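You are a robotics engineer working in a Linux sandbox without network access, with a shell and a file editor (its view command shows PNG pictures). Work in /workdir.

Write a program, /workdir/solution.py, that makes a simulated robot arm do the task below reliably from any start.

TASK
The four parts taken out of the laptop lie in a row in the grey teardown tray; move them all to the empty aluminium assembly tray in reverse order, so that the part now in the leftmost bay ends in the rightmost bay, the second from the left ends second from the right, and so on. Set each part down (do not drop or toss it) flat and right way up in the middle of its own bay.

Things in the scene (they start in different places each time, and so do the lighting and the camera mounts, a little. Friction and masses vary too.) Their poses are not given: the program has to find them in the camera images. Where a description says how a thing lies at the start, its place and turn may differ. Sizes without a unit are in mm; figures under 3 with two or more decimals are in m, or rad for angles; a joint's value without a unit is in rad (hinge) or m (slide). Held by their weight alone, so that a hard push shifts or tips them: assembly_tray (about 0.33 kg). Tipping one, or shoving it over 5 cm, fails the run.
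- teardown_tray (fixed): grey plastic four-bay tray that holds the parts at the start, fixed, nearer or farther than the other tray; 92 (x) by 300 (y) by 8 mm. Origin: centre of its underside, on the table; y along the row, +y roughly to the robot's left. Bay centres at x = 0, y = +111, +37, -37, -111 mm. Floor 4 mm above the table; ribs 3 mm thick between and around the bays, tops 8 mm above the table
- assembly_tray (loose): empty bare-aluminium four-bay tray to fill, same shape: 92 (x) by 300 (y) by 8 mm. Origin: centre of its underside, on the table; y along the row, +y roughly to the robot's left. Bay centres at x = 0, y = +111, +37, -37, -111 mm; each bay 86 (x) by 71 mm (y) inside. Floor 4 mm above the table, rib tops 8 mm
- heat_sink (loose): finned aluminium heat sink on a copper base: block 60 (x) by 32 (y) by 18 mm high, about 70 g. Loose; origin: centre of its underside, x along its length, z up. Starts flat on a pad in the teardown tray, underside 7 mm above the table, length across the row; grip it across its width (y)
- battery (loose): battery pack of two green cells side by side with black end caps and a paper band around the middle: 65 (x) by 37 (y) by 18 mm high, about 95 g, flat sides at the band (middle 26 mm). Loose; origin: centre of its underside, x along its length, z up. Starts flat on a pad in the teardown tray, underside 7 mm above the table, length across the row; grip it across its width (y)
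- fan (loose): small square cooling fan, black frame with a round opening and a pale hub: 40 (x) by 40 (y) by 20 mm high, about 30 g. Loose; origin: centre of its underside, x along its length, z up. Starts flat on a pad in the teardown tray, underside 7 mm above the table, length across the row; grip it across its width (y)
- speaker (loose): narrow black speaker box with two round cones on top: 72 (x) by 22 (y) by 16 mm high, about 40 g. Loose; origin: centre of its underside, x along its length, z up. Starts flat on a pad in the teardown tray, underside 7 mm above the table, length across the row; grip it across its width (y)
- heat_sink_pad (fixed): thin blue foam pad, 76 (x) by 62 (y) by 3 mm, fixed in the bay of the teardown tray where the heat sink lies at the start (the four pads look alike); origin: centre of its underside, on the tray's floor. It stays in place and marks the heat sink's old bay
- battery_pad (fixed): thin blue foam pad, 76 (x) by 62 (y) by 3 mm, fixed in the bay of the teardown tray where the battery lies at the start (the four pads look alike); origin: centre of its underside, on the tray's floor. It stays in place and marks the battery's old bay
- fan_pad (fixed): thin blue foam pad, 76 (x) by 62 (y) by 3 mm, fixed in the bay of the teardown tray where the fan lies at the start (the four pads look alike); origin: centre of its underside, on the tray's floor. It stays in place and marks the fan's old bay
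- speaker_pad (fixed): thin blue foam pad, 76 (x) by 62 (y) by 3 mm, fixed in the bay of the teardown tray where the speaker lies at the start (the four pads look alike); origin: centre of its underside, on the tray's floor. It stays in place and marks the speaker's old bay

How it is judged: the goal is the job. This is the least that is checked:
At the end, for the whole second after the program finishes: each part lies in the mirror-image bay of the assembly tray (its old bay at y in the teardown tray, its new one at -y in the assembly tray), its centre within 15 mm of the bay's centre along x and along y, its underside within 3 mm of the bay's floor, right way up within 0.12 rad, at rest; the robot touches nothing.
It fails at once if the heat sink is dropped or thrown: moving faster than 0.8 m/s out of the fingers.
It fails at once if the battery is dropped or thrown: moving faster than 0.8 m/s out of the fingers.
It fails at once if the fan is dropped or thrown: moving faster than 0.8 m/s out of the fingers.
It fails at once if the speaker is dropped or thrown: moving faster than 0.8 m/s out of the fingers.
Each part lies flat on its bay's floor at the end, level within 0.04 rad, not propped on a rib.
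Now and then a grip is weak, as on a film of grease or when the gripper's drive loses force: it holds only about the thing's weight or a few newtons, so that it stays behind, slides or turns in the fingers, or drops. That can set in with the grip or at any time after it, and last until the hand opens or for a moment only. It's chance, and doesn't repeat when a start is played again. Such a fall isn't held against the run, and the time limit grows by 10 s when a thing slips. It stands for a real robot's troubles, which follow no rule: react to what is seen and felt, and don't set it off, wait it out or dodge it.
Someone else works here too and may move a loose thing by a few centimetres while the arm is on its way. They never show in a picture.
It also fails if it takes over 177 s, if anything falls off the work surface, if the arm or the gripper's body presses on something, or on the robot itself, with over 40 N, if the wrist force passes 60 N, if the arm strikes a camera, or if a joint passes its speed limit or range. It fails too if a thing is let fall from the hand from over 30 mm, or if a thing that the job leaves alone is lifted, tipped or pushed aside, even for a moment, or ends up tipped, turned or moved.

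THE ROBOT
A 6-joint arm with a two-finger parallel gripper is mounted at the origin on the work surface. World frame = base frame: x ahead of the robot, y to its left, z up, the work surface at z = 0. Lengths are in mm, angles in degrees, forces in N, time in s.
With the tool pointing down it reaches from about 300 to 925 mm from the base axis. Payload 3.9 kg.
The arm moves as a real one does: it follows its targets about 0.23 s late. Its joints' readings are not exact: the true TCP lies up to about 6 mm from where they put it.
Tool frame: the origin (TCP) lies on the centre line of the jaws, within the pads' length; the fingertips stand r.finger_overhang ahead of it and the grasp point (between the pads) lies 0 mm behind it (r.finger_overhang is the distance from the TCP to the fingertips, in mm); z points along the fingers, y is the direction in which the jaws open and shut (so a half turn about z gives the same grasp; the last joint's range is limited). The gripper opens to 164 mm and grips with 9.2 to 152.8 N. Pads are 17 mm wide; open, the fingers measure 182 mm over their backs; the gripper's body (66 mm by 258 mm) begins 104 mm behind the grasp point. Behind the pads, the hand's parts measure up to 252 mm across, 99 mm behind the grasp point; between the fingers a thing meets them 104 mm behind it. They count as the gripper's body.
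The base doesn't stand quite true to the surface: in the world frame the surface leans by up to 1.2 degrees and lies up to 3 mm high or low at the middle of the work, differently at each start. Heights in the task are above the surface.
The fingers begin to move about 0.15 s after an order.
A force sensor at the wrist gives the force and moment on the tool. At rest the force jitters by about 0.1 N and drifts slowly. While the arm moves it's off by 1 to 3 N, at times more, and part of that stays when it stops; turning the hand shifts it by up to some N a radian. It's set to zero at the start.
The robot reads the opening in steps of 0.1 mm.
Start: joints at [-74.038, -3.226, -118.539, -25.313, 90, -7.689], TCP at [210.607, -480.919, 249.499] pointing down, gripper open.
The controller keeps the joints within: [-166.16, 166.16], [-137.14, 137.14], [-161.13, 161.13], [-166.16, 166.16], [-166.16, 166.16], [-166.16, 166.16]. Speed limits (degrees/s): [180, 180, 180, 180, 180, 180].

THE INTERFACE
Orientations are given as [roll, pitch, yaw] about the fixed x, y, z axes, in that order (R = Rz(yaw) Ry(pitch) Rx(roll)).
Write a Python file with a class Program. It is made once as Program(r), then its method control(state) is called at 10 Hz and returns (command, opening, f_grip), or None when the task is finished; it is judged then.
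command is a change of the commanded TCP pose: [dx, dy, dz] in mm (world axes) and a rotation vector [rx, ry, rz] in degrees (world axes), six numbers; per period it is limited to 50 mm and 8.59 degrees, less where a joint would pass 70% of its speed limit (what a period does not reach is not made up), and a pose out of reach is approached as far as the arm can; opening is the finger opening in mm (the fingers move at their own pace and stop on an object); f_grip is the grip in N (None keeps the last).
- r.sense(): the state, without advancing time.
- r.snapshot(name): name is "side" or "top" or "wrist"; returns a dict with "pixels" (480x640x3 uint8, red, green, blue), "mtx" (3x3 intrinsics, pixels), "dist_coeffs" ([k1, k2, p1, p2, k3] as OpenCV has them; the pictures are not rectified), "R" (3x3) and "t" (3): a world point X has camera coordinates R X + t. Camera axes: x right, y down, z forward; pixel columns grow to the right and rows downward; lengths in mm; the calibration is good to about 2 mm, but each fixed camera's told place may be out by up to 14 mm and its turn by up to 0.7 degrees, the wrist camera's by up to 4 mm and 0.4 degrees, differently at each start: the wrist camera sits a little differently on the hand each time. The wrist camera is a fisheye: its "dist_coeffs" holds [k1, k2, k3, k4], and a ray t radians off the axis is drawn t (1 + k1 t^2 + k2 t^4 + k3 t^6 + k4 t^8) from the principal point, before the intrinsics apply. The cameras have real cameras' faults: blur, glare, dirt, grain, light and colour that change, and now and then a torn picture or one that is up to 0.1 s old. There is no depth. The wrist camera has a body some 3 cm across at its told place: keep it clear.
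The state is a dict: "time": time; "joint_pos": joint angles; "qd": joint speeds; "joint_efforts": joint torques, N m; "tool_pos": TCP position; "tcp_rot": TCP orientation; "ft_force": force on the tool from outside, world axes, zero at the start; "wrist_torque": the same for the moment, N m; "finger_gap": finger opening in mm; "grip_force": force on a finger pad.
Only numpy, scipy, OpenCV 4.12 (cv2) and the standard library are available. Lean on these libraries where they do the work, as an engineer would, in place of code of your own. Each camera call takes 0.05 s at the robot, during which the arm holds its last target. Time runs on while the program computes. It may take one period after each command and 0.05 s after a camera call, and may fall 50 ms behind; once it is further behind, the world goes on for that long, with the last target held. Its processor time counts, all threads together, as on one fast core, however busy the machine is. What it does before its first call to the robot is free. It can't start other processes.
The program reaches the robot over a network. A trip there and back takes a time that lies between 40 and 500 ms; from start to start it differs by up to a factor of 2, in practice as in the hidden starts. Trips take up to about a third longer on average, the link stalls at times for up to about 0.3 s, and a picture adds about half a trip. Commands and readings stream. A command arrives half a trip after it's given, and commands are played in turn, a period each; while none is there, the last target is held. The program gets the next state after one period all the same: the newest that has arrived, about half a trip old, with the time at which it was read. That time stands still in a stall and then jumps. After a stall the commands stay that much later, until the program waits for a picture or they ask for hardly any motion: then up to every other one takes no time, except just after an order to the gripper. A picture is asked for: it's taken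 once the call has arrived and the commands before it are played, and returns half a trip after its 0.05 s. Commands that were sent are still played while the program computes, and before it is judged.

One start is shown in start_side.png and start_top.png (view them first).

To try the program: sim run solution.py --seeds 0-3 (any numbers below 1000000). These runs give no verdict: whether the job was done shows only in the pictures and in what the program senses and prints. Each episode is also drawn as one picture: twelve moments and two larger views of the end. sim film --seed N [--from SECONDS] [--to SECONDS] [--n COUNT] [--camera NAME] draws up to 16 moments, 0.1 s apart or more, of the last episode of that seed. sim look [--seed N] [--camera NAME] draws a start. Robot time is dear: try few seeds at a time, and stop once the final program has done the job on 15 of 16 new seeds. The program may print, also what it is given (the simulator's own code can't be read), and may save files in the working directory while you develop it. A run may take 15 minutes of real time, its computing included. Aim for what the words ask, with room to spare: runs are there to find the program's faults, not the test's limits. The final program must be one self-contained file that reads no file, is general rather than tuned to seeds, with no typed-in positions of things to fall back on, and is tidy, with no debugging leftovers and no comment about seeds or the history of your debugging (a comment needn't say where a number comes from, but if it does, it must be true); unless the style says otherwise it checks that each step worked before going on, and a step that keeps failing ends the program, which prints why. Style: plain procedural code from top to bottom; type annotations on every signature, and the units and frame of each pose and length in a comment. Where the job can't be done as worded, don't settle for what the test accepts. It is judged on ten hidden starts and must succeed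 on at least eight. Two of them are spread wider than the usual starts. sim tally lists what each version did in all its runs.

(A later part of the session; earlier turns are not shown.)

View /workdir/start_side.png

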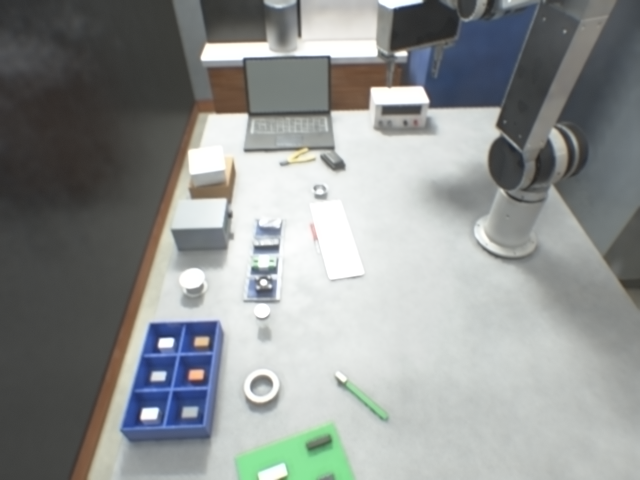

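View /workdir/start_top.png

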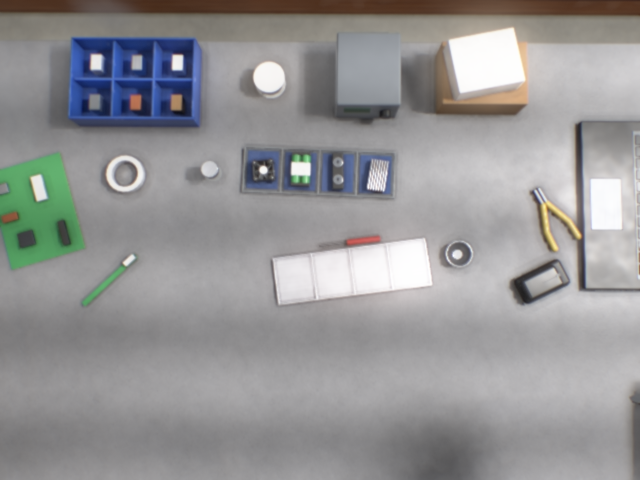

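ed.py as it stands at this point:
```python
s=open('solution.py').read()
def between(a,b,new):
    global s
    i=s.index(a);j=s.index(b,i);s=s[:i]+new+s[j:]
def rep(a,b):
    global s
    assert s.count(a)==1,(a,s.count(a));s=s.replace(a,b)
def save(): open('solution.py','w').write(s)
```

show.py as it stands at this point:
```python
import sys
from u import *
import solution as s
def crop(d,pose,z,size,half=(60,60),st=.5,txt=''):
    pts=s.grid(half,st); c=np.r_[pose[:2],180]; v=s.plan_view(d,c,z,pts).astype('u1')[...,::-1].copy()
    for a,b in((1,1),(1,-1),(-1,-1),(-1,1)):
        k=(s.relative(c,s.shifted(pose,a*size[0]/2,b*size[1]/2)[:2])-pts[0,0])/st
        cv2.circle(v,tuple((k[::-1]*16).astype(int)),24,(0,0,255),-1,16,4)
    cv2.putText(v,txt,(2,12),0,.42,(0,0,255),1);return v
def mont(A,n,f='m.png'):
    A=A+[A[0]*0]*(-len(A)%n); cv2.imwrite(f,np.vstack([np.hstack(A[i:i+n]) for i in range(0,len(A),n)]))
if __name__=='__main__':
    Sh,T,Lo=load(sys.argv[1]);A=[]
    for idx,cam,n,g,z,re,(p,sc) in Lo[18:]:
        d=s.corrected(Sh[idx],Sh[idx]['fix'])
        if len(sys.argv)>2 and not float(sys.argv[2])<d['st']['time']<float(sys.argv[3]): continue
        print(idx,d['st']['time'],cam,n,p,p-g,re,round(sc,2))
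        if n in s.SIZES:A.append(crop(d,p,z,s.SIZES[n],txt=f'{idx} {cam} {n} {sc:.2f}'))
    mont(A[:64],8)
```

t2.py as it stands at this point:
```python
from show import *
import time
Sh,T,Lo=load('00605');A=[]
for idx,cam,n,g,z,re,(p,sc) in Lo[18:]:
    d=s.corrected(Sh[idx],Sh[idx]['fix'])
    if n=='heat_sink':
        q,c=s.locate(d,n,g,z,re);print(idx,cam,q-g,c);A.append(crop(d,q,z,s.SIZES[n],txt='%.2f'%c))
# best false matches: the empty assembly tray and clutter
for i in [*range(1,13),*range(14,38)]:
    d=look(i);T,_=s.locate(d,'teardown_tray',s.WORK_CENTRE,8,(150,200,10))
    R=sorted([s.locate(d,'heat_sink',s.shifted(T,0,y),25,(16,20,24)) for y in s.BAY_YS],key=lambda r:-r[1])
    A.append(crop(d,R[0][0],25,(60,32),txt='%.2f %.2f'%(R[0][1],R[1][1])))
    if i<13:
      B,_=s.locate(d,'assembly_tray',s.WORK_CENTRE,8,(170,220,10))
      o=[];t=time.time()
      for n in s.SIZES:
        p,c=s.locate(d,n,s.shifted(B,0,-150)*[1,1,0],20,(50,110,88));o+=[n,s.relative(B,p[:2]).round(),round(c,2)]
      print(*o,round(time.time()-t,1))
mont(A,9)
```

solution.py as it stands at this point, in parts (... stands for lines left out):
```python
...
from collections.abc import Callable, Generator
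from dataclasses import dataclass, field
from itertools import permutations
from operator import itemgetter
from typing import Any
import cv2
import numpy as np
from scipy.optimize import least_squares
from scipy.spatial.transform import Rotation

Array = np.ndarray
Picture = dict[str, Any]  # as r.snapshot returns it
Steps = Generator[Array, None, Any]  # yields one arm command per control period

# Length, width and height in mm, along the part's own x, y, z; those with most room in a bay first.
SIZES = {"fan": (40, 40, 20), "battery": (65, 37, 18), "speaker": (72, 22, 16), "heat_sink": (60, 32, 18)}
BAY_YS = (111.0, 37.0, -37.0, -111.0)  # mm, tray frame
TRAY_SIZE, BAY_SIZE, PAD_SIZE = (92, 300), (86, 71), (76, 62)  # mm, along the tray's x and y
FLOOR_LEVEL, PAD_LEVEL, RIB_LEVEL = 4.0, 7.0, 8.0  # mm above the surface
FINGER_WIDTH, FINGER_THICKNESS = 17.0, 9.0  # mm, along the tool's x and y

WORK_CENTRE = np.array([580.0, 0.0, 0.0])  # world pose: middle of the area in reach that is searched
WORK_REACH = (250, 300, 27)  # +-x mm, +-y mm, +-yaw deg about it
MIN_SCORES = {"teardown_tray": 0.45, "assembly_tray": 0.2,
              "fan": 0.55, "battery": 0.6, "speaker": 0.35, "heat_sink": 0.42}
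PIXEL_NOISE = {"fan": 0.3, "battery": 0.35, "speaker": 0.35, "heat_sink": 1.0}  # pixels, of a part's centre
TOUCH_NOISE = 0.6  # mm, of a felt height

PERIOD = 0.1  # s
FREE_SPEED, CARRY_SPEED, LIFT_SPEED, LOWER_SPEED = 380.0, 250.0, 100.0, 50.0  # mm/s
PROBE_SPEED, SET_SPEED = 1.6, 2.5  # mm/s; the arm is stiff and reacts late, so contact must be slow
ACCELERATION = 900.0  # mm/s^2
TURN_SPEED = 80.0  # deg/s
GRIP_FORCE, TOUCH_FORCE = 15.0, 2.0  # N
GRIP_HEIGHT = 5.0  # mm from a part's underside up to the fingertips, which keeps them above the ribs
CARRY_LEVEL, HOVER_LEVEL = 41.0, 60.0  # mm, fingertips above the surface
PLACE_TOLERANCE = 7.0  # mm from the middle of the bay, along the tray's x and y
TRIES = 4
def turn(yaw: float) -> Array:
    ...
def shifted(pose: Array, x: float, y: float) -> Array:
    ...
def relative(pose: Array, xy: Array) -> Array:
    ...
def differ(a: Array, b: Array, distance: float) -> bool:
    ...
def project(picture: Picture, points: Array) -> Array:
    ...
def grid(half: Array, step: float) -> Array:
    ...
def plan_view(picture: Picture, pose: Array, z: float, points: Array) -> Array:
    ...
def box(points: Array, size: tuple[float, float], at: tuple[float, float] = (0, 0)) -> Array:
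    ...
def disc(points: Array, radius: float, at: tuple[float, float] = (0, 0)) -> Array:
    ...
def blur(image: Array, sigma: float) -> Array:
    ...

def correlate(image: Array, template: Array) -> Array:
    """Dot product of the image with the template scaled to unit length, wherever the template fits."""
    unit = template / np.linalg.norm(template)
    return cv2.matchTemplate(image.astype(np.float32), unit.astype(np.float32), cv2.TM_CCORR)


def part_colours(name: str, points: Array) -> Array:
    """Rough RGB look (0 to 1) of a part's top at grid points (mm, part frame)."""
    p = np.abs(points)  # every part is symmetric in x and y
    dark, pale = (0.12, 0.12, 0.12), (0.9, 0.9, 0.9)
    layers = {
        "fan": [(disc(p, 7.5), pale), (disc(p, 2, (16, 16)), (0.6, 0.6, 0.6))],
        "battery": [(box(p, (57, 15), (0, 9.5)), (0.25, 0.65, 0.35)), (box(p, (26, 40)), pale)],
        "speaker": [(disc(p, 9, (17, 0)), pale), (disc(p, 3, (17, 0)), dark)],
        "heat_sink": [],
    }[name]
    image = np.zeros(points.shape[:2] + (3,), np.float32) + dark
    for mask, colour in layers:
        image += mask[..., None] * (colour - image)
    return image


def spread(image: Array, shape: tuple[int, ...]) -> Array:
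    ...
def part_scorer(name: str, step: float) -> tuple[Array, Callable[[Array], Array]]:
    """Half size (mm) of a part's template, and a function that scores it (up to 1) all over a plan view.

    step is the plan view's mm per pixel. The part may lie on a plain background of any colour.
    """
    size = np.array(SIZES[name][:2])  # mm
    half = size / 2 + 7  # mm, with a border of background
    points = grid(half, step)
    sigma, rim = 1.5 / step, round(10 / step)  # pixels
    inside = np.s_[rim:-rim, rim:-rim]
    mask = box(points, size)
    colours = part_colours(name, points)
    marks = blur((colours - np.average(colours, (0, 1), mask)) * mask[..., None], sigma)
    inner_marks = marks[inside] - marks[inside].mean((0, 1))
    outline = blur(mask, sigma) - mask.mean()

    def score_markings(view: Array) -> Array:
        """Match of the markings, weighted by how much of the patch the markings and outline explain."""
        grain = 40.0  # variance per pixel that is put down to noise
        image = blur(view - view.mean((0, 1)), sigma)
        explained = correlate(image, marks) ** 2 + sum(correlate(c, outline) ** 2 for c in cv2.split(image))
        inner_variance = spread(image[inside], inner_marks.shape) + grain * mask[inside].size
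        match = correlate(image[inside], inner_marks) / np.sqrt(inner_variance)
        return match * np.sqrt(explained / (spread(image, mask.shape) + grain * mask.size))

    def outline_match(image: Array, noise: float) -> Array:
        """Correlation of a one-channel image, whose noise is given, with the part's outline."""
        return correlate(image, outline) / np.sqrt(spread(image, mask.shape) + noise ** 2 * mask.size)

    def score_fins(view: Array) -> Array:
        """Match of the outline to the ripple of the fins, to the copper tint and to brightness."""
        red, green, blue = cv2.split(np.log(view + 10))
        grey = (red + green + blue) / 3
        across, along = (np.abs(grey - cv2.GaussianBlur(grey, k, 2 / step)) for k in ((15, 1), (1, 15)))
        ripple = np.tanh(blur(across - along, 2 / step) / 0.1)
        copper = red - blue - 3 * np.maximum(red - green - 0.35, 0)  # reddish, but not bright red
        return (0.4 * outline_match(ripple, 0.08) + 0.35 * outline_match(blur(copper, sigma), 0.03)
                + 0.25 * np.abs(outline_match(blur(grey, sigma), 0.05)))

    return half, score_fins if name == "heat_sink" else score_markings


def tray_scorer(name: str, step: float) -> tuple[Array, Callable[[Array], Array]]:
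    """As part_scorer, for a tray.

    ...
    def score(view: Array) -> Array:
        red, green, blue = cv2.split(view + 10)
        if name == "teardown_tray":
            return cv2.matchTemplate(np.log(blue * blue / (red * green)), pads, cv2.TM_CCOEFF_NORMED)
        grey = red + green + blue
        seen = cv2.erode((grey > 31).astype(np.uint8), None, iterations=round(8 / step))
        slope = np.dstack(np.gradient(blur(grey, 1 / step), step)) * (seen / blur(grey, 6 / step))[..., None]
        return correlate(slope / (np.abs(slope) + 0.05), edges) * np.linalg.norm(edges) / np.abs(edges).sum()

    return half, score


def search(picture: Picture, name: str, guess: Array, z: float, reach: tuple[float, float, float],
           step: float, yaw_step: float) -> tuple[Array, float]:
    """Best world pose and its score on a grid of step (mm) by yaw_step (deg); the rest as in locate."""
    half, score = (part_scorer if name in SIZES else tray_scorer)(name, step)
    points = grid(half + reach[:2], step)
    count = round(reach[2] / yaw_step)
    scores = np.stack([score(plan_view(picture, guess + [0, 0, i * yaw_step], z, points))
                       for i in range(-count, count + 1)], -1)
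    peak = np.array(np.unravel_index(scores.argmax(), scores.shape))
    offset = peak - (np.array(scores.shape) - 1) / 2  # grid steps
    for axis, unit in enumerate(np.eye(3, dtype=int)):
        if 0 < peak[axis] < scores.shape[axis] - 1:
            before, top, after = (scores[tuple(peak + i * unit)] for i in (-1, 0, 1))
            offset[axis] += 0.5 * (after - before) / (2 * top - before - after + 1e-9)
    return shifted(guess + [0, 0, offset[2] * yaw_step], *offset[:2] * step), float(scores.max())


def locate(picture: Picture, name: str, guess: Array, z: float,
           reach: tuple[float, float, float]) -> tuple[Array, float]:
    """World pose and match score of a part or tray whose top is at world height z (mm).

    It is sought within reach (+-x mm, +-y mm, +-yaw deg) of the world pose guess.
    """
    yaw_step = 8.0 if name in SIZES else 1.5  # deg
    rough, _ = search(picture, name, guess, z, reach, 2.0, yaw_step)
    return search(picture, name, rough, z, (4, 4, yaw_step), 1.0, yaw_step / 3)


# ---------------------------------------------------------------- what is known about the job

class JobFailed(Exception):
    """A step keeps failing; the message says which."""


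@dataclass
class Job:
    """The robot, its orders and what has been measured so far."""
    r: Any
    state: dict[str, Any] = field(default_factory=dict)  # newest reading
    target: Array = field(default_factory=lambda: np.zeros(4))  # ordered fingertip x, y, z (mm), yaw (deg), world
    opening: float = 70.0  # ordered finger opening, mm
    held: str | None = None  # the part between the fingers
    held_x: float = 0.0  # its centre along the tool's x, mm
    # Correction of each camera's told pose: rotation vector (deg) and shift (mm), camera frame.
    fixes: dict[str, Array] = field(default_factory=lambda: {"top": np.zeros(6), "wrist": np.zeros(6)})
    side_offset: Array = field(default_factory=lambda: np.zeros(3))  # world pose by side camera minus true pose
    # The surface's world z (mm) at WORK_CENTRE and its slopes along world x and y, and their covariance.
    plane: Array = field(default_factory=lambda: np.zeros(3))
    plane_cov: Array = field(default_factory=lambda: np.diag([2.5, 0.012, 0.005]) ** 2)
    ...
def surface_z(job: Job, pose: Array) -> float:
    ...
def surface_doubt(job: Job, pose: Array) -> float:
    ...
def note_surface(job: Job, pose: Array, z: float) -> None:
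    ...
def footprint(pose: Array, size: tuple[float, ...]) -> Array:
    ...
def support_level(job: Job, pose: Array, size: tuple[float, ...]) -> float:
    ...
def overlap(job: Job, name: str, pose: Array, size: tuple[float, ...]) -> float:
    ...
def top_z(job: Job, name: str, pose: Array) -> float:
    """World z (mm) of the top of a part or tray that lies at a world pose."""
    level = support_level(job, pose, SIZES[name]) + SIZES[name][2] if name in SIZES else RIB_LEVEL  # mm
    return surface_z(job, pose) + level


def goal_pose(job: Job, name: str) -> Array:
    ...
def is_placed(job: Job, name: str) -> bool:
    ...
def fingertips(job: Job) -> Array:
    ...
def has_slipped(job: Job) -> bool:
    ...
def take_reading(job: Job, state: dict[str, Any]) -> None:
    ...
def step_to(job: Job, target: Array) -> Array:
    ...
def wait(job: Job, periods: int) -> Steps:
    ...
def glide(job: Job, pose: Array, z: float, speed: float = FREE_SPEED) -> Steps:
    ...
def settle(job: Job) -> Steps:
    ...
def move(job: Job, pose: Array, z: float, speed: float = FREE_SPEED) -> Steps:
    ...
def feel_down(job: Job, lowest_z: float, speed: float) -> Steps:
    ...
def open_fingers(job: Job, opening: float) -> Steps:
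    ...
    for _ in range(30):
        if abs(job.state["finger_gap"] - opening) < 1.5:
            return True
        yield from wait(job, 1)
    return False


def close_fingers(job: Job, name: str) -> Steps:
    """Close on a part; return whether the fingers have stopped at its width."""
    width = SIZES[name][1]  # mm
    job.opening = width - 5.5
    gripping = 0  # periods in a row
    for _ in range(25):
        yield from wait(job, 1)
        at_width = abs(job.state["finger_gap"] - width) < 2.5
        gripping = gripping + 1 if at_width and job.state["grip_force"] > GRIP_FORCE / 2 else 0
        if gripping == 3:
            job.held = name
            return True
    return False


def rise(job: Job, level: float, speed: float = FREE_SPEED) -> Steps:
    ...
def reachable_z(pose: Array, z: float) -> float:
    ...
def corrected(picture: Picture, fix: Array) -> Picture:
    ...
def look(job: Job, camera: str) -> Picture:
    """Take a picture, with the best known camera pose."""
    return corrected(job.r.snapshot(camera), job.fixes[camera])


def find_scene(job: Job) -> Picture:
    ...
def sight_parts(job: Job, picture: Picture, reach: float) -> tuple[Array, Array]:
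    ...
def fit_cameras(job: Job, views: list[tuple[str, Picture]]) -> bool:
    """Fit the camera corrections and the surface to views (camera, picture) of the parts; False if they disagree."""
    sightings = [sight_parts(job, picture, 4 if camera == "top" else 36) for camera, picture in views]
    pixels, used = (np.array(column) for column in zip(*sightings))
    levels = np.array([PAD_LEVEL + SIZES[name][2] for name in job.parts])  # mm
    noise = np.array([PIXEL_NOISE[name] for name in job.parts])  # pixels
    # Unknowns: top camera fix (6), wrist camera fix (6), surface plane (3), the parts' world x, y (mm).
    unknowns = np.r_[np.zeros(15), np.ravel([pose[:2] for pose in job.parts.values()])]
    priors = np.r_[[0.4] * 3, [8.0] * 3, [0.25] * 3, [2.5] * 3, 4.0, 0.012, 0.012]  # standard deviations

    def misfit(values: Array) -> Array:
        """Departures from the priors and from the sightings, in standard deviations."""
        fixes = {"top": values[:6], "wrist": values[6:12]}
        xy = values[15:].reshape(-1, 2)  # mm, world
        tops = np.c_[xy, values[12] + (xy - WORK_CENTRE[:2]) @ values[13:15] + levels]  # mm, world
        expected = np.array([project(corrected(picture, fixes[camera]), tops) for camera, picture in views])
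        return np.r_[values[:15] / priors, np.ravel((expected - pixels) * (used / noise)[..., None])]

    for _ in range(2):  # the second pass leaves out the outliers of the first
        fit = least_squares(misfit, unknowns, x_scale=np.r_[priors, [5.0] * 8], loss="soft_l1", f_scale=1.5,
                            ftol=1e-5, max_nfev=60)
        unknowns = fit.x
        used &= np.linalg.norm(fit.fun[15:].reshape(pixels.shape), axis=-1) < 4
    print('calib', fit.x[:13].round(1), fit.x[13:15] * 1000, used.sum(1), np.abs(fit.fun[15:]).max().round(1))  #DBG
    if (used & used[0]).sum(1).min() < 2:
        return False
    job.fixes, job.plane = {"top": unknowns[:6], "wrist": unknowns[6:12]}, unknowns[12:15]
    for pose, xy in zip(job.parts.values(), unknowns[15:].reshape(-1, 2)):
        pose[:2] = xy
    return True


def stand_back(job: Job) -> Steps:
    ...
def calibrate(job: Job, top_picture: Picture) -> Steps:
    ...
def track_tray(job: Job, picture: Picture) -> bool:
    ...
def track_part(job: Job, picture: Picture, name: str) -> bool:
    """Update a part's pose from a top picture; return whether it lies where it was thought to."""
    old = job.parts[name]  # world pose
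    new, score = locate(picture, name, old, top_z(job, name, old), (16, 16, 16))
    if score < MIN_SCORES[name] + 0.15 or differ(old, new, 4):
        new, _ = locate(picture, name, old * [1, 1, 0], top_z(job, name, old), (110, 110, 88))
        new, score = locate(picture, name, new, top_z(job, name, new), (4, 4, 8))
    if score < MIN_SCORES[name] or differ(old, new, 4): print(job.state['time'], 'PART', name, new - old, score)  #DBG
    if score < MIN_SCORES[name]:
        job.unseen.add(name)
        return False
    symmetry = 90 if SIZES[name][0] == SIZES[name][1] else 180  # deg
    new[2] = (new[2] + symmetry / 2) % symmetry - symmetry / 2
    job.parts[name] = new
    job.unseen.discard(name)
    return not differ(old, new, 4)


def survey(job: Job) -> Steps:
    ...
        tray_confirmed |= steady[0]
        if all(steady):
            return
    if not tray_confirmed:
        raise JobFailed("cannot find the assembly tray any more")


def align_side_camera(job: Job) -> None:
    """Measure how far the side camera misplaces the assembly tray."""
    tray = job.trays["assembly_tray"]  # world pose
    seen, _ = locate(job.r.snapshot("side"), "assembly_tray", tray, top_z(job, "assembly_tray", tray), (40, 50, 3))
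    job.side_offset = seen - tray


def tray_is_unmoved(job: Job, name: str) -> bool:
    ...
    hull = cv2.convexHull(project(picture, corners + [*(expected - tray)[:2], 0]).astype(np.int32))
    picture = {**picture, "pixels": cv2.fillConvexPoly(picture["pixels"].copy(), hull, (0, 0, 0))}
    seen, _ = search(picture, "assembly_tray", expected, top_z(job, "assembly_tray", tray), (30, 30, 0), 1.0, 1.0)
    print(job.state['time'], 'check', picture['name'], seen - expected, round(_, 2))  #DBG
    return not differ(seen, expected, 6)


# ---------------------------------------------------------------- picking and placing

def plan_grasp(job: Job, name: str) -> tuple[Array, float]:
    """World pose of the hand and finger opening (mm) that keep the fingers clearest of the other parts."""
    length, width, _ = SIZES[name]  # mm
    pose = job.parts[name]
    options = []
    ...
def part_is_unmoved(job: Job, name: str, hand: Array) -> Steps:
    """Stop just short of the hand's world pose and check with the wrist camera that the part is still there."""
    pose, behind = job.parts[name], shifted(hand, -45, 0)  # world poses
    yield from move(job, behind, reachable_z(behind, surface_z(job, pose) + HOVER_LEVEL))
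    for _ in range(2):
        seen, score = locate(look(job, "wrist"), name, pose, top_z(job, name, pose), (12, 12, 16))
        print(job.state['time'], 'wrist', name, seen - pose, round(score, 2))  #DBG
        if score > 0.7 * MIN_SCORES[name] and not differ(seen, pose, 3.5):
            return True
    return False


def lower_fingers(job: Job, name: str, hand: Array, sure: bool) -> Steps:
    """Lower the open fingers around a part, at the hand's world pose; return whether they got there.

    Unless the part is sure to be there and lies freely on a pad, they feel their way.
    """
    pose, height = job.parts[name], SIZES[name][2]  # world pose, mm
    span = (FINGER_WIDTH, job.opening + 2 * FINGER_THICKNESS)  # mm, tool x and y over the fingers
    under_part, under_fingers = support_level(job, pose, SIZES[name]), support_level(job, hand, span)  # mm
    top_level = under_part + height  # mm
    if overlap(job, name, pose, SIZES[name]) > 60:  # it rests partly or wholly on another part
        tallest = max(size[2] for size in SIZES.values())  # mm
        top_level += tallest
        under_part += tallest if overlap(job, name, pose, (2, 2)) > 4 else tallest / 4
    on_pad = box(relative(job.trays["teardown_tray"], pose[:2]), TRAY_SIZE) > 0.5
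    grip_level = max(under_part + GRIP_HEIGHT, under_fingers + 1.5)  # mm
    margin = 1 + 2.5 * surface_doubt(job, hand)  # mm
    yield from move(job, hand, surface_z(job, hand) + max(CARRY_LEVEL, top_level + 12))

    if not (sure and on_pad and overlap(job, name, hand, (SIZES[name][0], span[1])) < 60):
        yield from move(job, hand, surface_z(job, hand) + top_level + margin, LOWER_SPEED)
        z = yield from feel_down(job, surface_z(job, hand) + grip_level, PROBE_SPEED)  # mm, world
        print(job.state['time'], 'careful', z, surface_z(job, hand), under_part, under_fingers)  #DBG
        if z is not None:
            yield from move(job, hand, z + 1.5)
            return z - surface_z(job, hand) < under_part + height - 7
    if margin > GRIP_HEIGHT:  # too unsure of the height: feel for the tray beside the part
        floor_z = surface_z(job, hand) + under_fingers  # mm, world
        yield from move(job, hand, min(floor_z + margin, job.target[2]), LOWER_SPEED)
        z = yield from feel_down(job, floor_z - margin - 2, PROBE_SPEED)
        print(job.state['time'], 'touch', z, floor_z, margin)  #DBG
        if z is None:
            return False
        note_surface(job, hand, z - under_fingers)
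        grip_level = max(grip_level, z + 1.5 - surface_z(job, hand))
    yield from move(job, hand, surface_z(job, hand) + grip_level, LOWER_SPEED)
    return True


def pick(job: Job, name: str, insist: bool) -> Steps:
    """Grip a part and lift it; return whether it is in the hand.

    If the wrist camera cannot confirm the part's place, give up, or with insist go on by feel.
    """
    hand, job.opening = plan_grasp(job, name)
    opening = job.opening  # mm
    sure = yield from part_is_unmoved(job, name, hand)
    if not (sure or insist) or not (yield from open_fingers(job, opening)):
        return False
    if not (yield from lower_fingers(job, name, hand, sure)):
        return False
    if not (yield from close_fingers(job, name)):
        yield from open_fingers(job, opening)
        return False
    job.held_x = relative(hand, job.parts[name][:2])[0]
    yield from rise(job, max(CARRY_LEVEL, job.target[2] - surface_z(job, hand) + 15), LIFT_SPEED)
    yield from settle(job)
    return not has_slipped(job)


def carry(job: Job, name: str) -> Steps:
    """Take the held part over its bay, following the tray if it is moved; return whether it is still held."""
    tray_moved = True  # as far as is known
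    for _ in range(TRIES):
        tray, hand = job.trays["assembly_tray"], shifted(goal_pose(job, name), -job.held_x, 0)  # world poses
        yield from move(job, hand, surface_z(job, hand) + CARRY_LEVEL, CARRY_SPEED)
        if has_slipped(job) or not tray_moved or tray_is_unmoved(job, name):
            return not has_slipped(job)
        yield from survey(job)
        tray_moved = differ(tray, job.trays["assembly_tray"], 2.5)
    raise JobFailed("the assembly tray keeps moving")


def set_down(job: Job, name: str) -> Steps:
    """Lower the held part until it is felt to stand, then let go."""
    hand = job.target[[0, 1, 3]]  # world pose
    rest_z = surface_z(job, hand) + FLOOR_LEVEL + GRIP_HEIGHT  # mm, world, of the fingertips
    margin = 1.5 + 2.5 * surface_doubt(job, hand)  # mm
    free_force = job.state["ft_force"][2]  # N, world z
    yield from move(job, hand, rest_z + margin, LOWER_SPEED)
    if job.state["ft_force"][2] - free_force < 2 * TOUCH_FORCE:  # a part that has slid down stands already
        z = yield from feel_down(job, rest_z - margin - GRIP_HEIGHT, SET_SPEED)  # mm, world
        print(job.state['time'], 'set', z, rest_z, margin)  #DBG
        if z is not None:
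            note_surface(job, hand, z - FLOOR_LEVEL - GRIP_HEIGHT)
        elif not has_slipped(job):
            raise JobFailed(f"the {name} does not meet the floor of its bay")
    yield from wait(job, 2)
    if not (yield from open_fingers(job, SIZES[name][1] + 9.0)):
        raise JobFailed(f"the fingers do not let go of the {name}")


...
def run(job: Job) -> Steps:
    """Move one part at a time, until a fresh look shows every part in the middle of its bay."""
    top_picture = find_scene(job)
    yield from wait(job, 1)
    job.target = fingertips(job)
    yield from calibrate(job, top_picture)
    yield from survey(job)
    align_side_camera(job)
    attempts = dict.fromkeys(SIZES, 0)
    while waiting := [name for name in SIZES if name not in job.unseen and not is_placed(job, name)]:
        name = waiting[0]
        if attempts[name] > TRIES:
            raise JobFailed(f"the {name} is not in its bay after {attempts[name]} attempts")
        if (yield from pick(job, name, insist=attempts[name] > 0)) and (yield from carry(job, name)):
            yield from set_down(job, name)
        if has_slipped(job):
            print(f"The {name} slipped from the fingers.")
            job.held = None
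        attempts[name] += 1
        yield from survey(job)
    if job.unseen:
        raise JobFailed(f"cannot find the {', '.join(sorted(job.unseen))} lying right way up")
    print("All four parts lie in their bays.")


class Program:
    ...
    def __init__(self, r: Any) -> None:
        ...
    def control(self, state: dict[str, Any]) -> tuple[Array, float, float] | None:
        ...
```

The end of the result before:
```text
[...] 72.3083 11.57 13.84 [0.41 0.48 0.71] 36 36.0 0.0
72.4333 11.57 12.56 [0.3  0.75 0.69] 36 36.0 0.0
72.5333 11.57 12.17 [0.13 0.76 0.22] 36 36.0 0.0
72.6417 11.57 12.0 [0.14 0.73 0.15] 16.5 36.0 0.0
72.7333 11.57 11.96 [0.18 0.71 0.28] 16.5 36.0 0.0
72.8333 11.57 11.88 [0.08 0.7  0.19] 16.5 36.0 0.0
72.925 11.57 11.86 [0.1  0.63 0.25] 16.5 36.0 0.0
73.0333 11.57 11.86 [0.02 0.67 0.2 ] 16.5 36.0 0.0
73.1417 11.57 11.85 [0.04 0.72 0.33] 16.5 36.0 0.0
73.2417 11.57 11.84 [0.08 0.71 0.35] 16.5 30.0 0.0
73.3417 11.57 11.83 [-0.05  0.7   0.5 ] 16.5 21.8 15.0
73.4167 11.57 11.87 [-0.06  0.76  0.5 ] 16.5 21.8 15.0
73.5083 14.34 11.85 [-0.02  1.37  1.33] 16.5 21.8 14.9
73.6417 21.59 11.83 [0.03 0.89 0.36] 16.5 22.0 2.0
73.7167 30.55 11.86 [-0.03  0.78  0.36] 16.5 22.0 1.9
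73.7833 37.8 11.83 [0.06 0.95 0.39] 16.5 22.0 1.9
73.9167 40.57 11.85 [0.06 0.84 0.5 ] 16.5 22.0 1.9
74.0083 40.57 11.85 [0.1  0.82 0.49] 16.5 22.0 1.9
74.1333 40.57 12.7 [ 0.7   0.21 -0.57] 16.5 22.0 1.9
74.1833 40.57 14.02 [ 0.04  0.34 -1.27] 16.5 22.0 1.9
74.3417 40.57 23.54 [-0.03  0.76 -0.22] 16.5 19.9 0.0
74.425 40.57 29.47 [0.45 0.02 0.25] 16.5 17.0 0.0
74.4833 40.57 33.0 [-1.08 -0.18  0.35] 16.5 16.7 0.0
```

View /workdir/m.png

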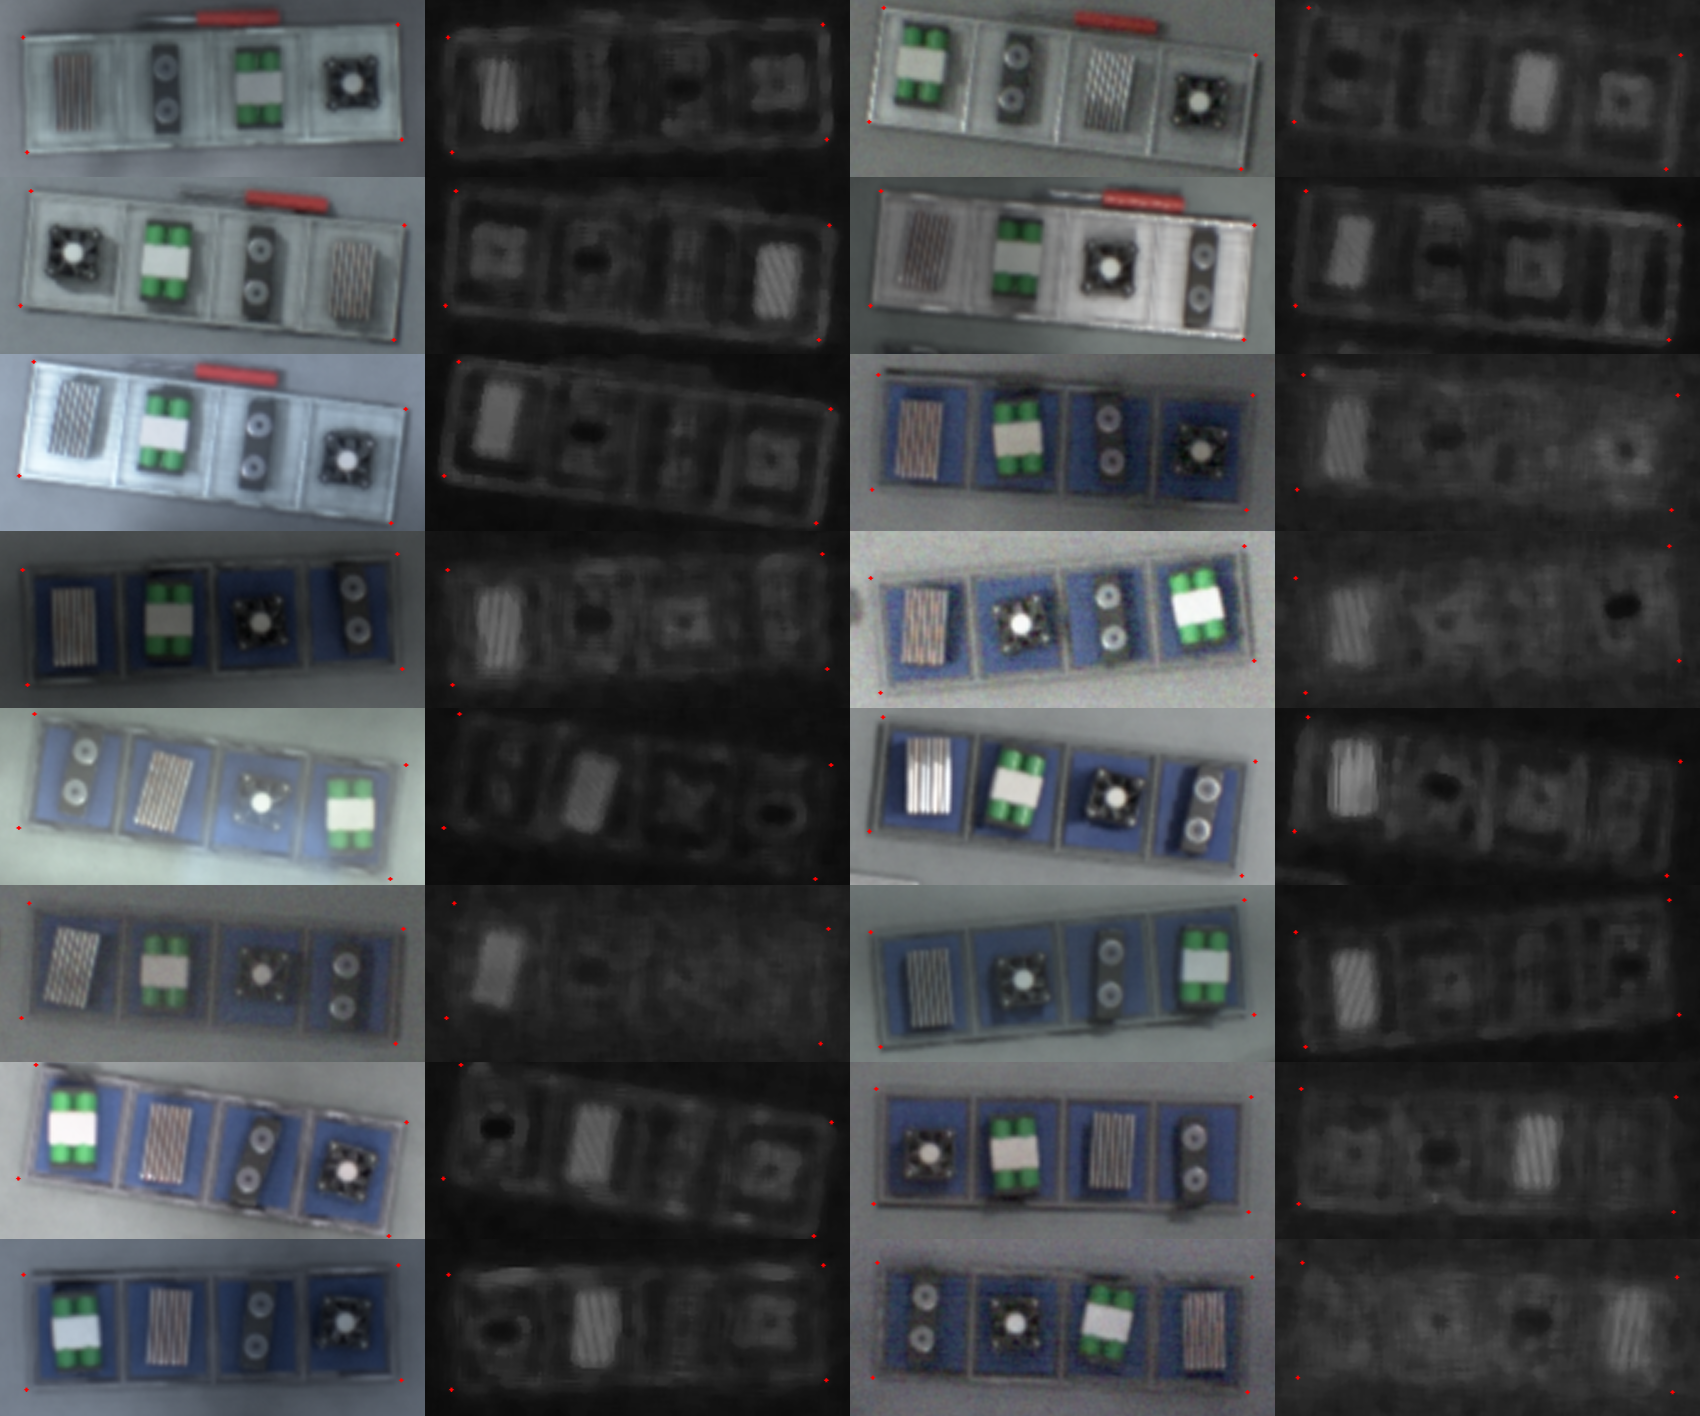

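```bash
cd /workdir; python3 - <<'E'
from ed import *
rep('''def part_colours''','''def with_ripple(picture: Picture) -> Picture:
    """A top picture with a fourth channel: the strength of stripes as fine as the heat sink's fins."""
    grey = np.log(cv2.cvtColor(picture["pixels"], cv2.COLOR_RGB2GRAY).astype(np.float32) + 20)
    grey -= blur(grey, 1.0)
    kernels = [cv2.getGaborKernel((7, 7), 1.4, angle, 2.3, 1, 0) for angle in np.arange(6) * np.pi / 6]
    strength = np.max([blur(np.abs(cv2.filter2D(grey, -1, k / np.abs(k).sum())), 0.8) for k in kernels], 0)
    ripple = cv2.medianBlur(cv2.convertScaleAbs(np.sqrt(strength), alpha=500), 5)
    return {**picture, "pixels": np.dstack([picture["pixels"], ripple])}


def part_colours''')
rep('image = blur(view - view.mean((0, 1)), sigma)','image = blur((view - view.mean((0, 1)))[..., :3], sigma)')
between('    def score_fins','    return half, score_fins','''    def score_fins(view: Array) -> Array:
        """Match of the outline to the copper tint and to the fins' ripple, or to brightness if there is none."""
        red, green, blue = cv2.split(np.log(blur(view[..., :3], sigma) + 10))
        tint = outline_match(red - blue, 0.03)
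        if view.shape[2] == 4:
            return 0.15 * tint + 0.85 * outline_match(view[..., 3], 12)
        return 0.4 * tint + 0.6 * outline_match(green, 0.05)

''')
rep('cv2.split(view + 10)','cv2.split(view[..., :3] + 10)')
rep('"heat_sink": 0.42}','"heat_sink": 0.45}')
rep('"battery": 0.6,','"battery": 0.55,')
rep('''    return corrected(job.r.snapshot(camera), job.fixes[camera])''','''    picture = corrected(job.r.snapshot(camera), job.fixes[camera])
    return with_ripple(picture) if camera == "top" else picture''')
rep('; those with most room in a bay first.','.')
rep('''    side_offset: Array = field(default_factory=lambda: np.zeros(3))  # world pose by side camera minus true pose
''','')
rep('np.diag([2.5, 0.012, 0.005])','np.diag([2.8, 0.013, 0.011])')
rep('TOUCH_NOISE = 0.6','MARK_DEPTH = 3.0  # mm by which what the cameras see of a part lies below its top\nTOUCH_NOISE = 0.6')
rep('levels = np.array([PAD_LEVEL + SIZES[name][2] for','levels = np.array([PAD_LEVEL + SIZES[name][2] - MARK_DEPTH for')
rep('''"""World z (mm) of the top of a part or tray that lies at a world pose."""
    level = support_level(job, pose, SIZES[name]) + SIZES[name][2] if name in SIZES else RIB_LEVEL  # mm
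    return surface_z(job, pose) + level''','''"""World z (mm) at which the cameras see the top of a part or tray that lies at a world pose."""
    if name not in SIZES:
        return surface_z(job, pose) + RIB_LEVEL
    return surface_z(job, pose) + support_level(job, pose, SIZES[name]) + SIZES[name][2] - MARK_DEPTH''')
rep('PROBE_SPEED, SET_SPEED = 1.6, 2.5','PROBE_SPEED, SET_SPEED = 1.9, 2.5')
rep('surface_z(job, hand) + grip_level, PROBE_SPEED)','surface_z(job, hand) + grip_level, SET_SPEED)')
rep('if margin > GRIP_HEIGHT:','if margin > GRIP_HEIGHT - 0.5:')
rep('differ(seen, pose, 3.5)','differ(seen, pose, 5)')
between('def align_side_camera','# ---------------------------------------------------------------- picking','''def tray_is_unmoved(job: Job) -> bool:
    """With the hand over one end of the assembly tray: whether the other end shows where it is thought to be."""
    tray, picture = job.trays["assembly_tray"], look(job, "top")
    # Corners (mm, world) of a box around the gripper's body, widened along x to take in the wrist.
    corners = np.array([[*shifted(job.target[[0, 1, 3]], x, y)[:2], job.target[2] + z]
                        for x in (-150, 150) for y in (-129, 129) for z in (112, 225)])
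    cv2.fillConvexPoly(picture["pixels"], cv2.convexHull(project(picture, corners).astype(np.int32)), 0)
    seen, _ = search(picture, "assembly_tray", tray, top_z(job, "assembly_tray", tray), (20, 20, 0), 1.0, 1.0)
    print(job.state['time'], 'check', seen - tray, round(_, 2))  #DBG
    return not differ(seen, tray, 4)


''')
rep('    align_side_camera(job)\n','')
between('def carry','def set_down','''def carry(job: Job, name: str) -> Steps:
    """Take the held part over its bay, following the tray if it is moved; return whether it is still held."""
    bay_y = job.goal_ys[name]  # mm, tray frame
    lookout = shifted(job.trays["assembly_tray"], -job.held_x, np.copysign(max(abs(bay_y), 85), bay_y))  # world pose
    yield from move(job, lookout, surface_z(job, lookout) + CARRY_LEVEL, CARRY_SPEED)
    if not (has_slipped(job) or any(tray_is_unmoved(job) for _ in range(2))):
        yield from survey(job)
    hand = shifted(goal_pose(job, name), -job.held_x, 0)  # world pose
    yield from move(job, hand, surface_z(job, hand) + CARRY_LEVEL, CARRY_SPEED)
    return not has_slipped(job)


''')
between('def close_fingers','def rise','''def grip_is_firm(job: Job) -> bool:
    """Whether the pads press about as hard as ordered."""
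    return job.state["grip_force"] > 0.6 * GRIP_FORCE


def close_fingers(job: Job, name: str) -> Steps:
    """Close on a part; return whether the fingers have stopped at its width and press firmly."""
    width = SIZES[name][1]  # mm
    job.opening = width - 5.5
    stopped = 0  # periods
    for _ in range(25):
        yield from wait(job, 1)
        stopped += job.state["finger_gap"] < width + 2
        if stopped == 4:
            break
    return abs(job.state["finger_gap"] - width) < 2.5 and grip_is_firm(job)


''')
between('    if not (yield from close_fingers(job, name)):','    job.held_x = ','''    for _ in range(2):
        if (yield from close_fingers(job, name)):
            break
        print(f"No firm grip on the {name}.")
        yield from open_fingers(job, opening)
    else:
        return False
''')
rep('job.held_x = relative','job.held, job.held_x = name, relative')
rep('''    if score < MIN_SCORES[name] + 0.15 or differ(old, new, 4):
        new, _ = locate(picture, name, old * [1, 1, 0], top_z(job, name, old), (110, 110, 88))
''','''    if score < MIN_SCORES[name] or differ(old, new, 6):
        others = tuple(pose for other, pose in job.parts.items() if other != name)  # world poses
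        new, _ = search(picture, name, old * [1, 1, 0], top_z(job, name, old), (110, 110, 88), 2.0, 8.0, others)
''')
between('def search','    peak = np.array','''def search(picture: Picture, name: str, guess: Array, z: float, reach: tuple[float, float, float],
           step: float, yaw_step: float, taken: tuple[Array, ...] = ()) -> tuple[Array, float]:
    """Best world pose and its score on a grid of step (mm) by yaw_step (deg); the rest as in locate.

    Places close to the world poses in taken count for less.
    """
    half, score = (part_scorer if name in SIZES else tray_scorer)(name, step)
    points = grid(half + reach[:2], step)
    count = round(reach[2] / yaw_step)
    layers = []
    for i in range(-count, count + 1):
        pose = guess + [0, 0, i * yaw_step]  # world
        layer = score(plan_view(picture, pose, z, points))
        for other in taken:
            row, col = relative(pose, other[:2]) / step + np.array(layer.shape) // 2
            layer -= cv2.circle(np.zeros_like(layer), (round(col), round(row)), round(16 / step), 0.15, -1)
        layers.append(layer)
    scores = np.stack(layers, -1)
''')
rep('''        name = waiting[0]
''','''        # A part that has gone astray comes first, then those bound for the inner bays.
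        name = min(waiting, key=lambda n: (attempts[n] == 0, abs(job.goal_ys[n])))
''')
rep('''        # A part that has gone astray comes first, then those bound for the inner bays.
        name = min(waiting, key=lambda n: (attempts[n] == 0, abs(job.goal_ys[n])))
''','''        # A part that has gone astray comes first, then those bound for the inner bays.
        *_, name = min((attempts[n] == 0, abs(job.goal_ys[n]), n) for n in waiting)
''')
save()
E
cat > t2.py <<'E'
from show import *
import time
cv2.setNumThreads(1)
A=[]
for i in ('00605','04184','29065','42450','01368'):
  Sh,T,Lo=load(i);seen=set()
  for idx,cam,n,g,z,re,(p,sc) in Lo[18:]:
    if n=='heat_sink' and idx not in seen and not(i=='01368' and idx>24):
        seen.add(idx);d=s.corrected(Sh[idx],Sh[idx]['fix'])
        if cam=='top': d=s.with_ripple(d);last=d,g,z
        q,c=s.locate(d,n,g,z,re)
        if cam=='wrist':print(i,idx,cam,q-g,round(c,2), [l[6][0]-l[3] for l in Lo if l[0]==idx and l[2]=='speaker'])
  d,g,z=last;q,c=s.locate(d,'heat_sink',g,z,(110,110,88));print('  placed',q-g,c, 'fan',s.locate(d,'heat_sink',[l[6][0] for l in Lo if l[2]=='fan'][-1],z,(20,20,88))[1]);A.append(crop({**d,'pixels':d['pixels'][...,:3].copy()},q,z,(60,32),txt='%.2f'%c))
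for i in [*range(1,13),*range(14,38)]:
    e=look(i);t=time.time();d=s.with_ripple(e);t=time.time()-t;T,_=s.locate(d,'teardown_tray',s.WORK_CENTRE,8,(150,200,10))
    R=sorted([s.locate(d,'heat_sink',s.shifted(T,0,y),25,(16,20,24)) for y in s.BAY_YS],key=lambda r:-r[1])
    A.append(crop(e,R[0][0],25,(60,32),txt='%.2f %.2f'%(R[0][1],R[1][1])))
print(t);mont(A,9)
E
python3 t2.py
```

View /workdir/m.png

```text
00605 1 wrist [ 19.44 -12.06   1.7 ] 0.59 [array([ 17.56, -12.94,   0.38])]
00605 2 wrist [ 14.26 -12.87   0.32] 0.71 [array([ 13.04, -12.17,  -0.23])]
00605 3 wrist [ 11.97 -18.11  -0.59] 0.8 [array([ 10.65, -16.83,   0.56])]
00605 19 wrist [ 0.74 -0.   -0.48] 0.63 []
  placed [-0.99 -0.4  -0.19] 0.8081578593680133 fan 0.3219608383200286
04184 1 wrist [-9.51  3.92 -5.93] 0.82 [array([-10.81,   4.6 ,  -0.34])]
04184 2 wrist [-10.43  -0.19  -7.61] 0.79 [array([-12.12,   0.07,  -0.03])]
04184 3 wrist [-6.94 -2.82 -7.05] 0.76 [array([-8.02, -2.3 , -1.02])]
04184 18 wrist [ 2.36  2.01 -2.61] 0.75 []
  placed [-1.01  0.14 -2.11] 0.7427622268263563 fan 0.3639009195539137
29065 1 wrist [ 0.58 16.11  0.02] 0.81 [array([ 0.91, 13.66, -0.71])]
29065 2 wrist [ 0.58 17.19 -0.19] 0.72 [array([ 0.59, 14.78,  0.04])]
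29065 3 wrist [-0.33 15.93 -0.87] 0.63 [array([ 0.41, 14.96,  0.3 ])]
29065 15 wrist [ 0.48 -0.11  0.12] 0.81 []
  placed [ 0.31  2.5  -0.94] 0.8338481005861795 fan 0.3738054881617556
42450 1 wrist [17.21 -1.82 -1.41] 0.8 [array([11.17,  0.91,  0.76])]
42450 2 wrist [17.02 -1.1  -3.32] 0.83 [array([11.99,  2.18,  1.88])]
42450 3 wrist [13.9   0.56 -1.86] 0.86 [array([10.57,  2.69,  0.63])]
42450 17 wrist [ 2.69 -0.28 -4.83] 0.84 []
  placed [-3.26 -1.36 -5.43] 0.7907247435449272 fan 0.37661680281407495
01368 1 wrist [5.84 3.66 1.23] 0.7 [array([2.36, 1.72, 0.66])]
01368 2 wrist [10.88  3.46 -1.98] 0.76 [array([6.97, 3.86, 0.1 ])]
01368 3 wrist [ 8.47  7.1  -1.6 ] 0.86 [array([4.66, 8.15, 1.92])]
01368 15 wrist [ 3.46  0.84 -1.99] 0.76 []
01368 16 wrist [ 3.43  0.78 -2.28] 0.77 []
01368 18 wrist [ 3.76  0.73 -2.88] 0.76 []
01368 19 wrist [ 3.62  0.76 -2.56] 0.77 []
01368 21 wrist [ 3.41  0.71 -2.35] 0.77 []
01368 22 wrist [ 3.38  0.55 -1.9 ] 0.77 []
  placed [ 2.78 -2.29 -3.64] 0.7139885927692148 fan 0.38412390902485477
0.012098312377929688
```

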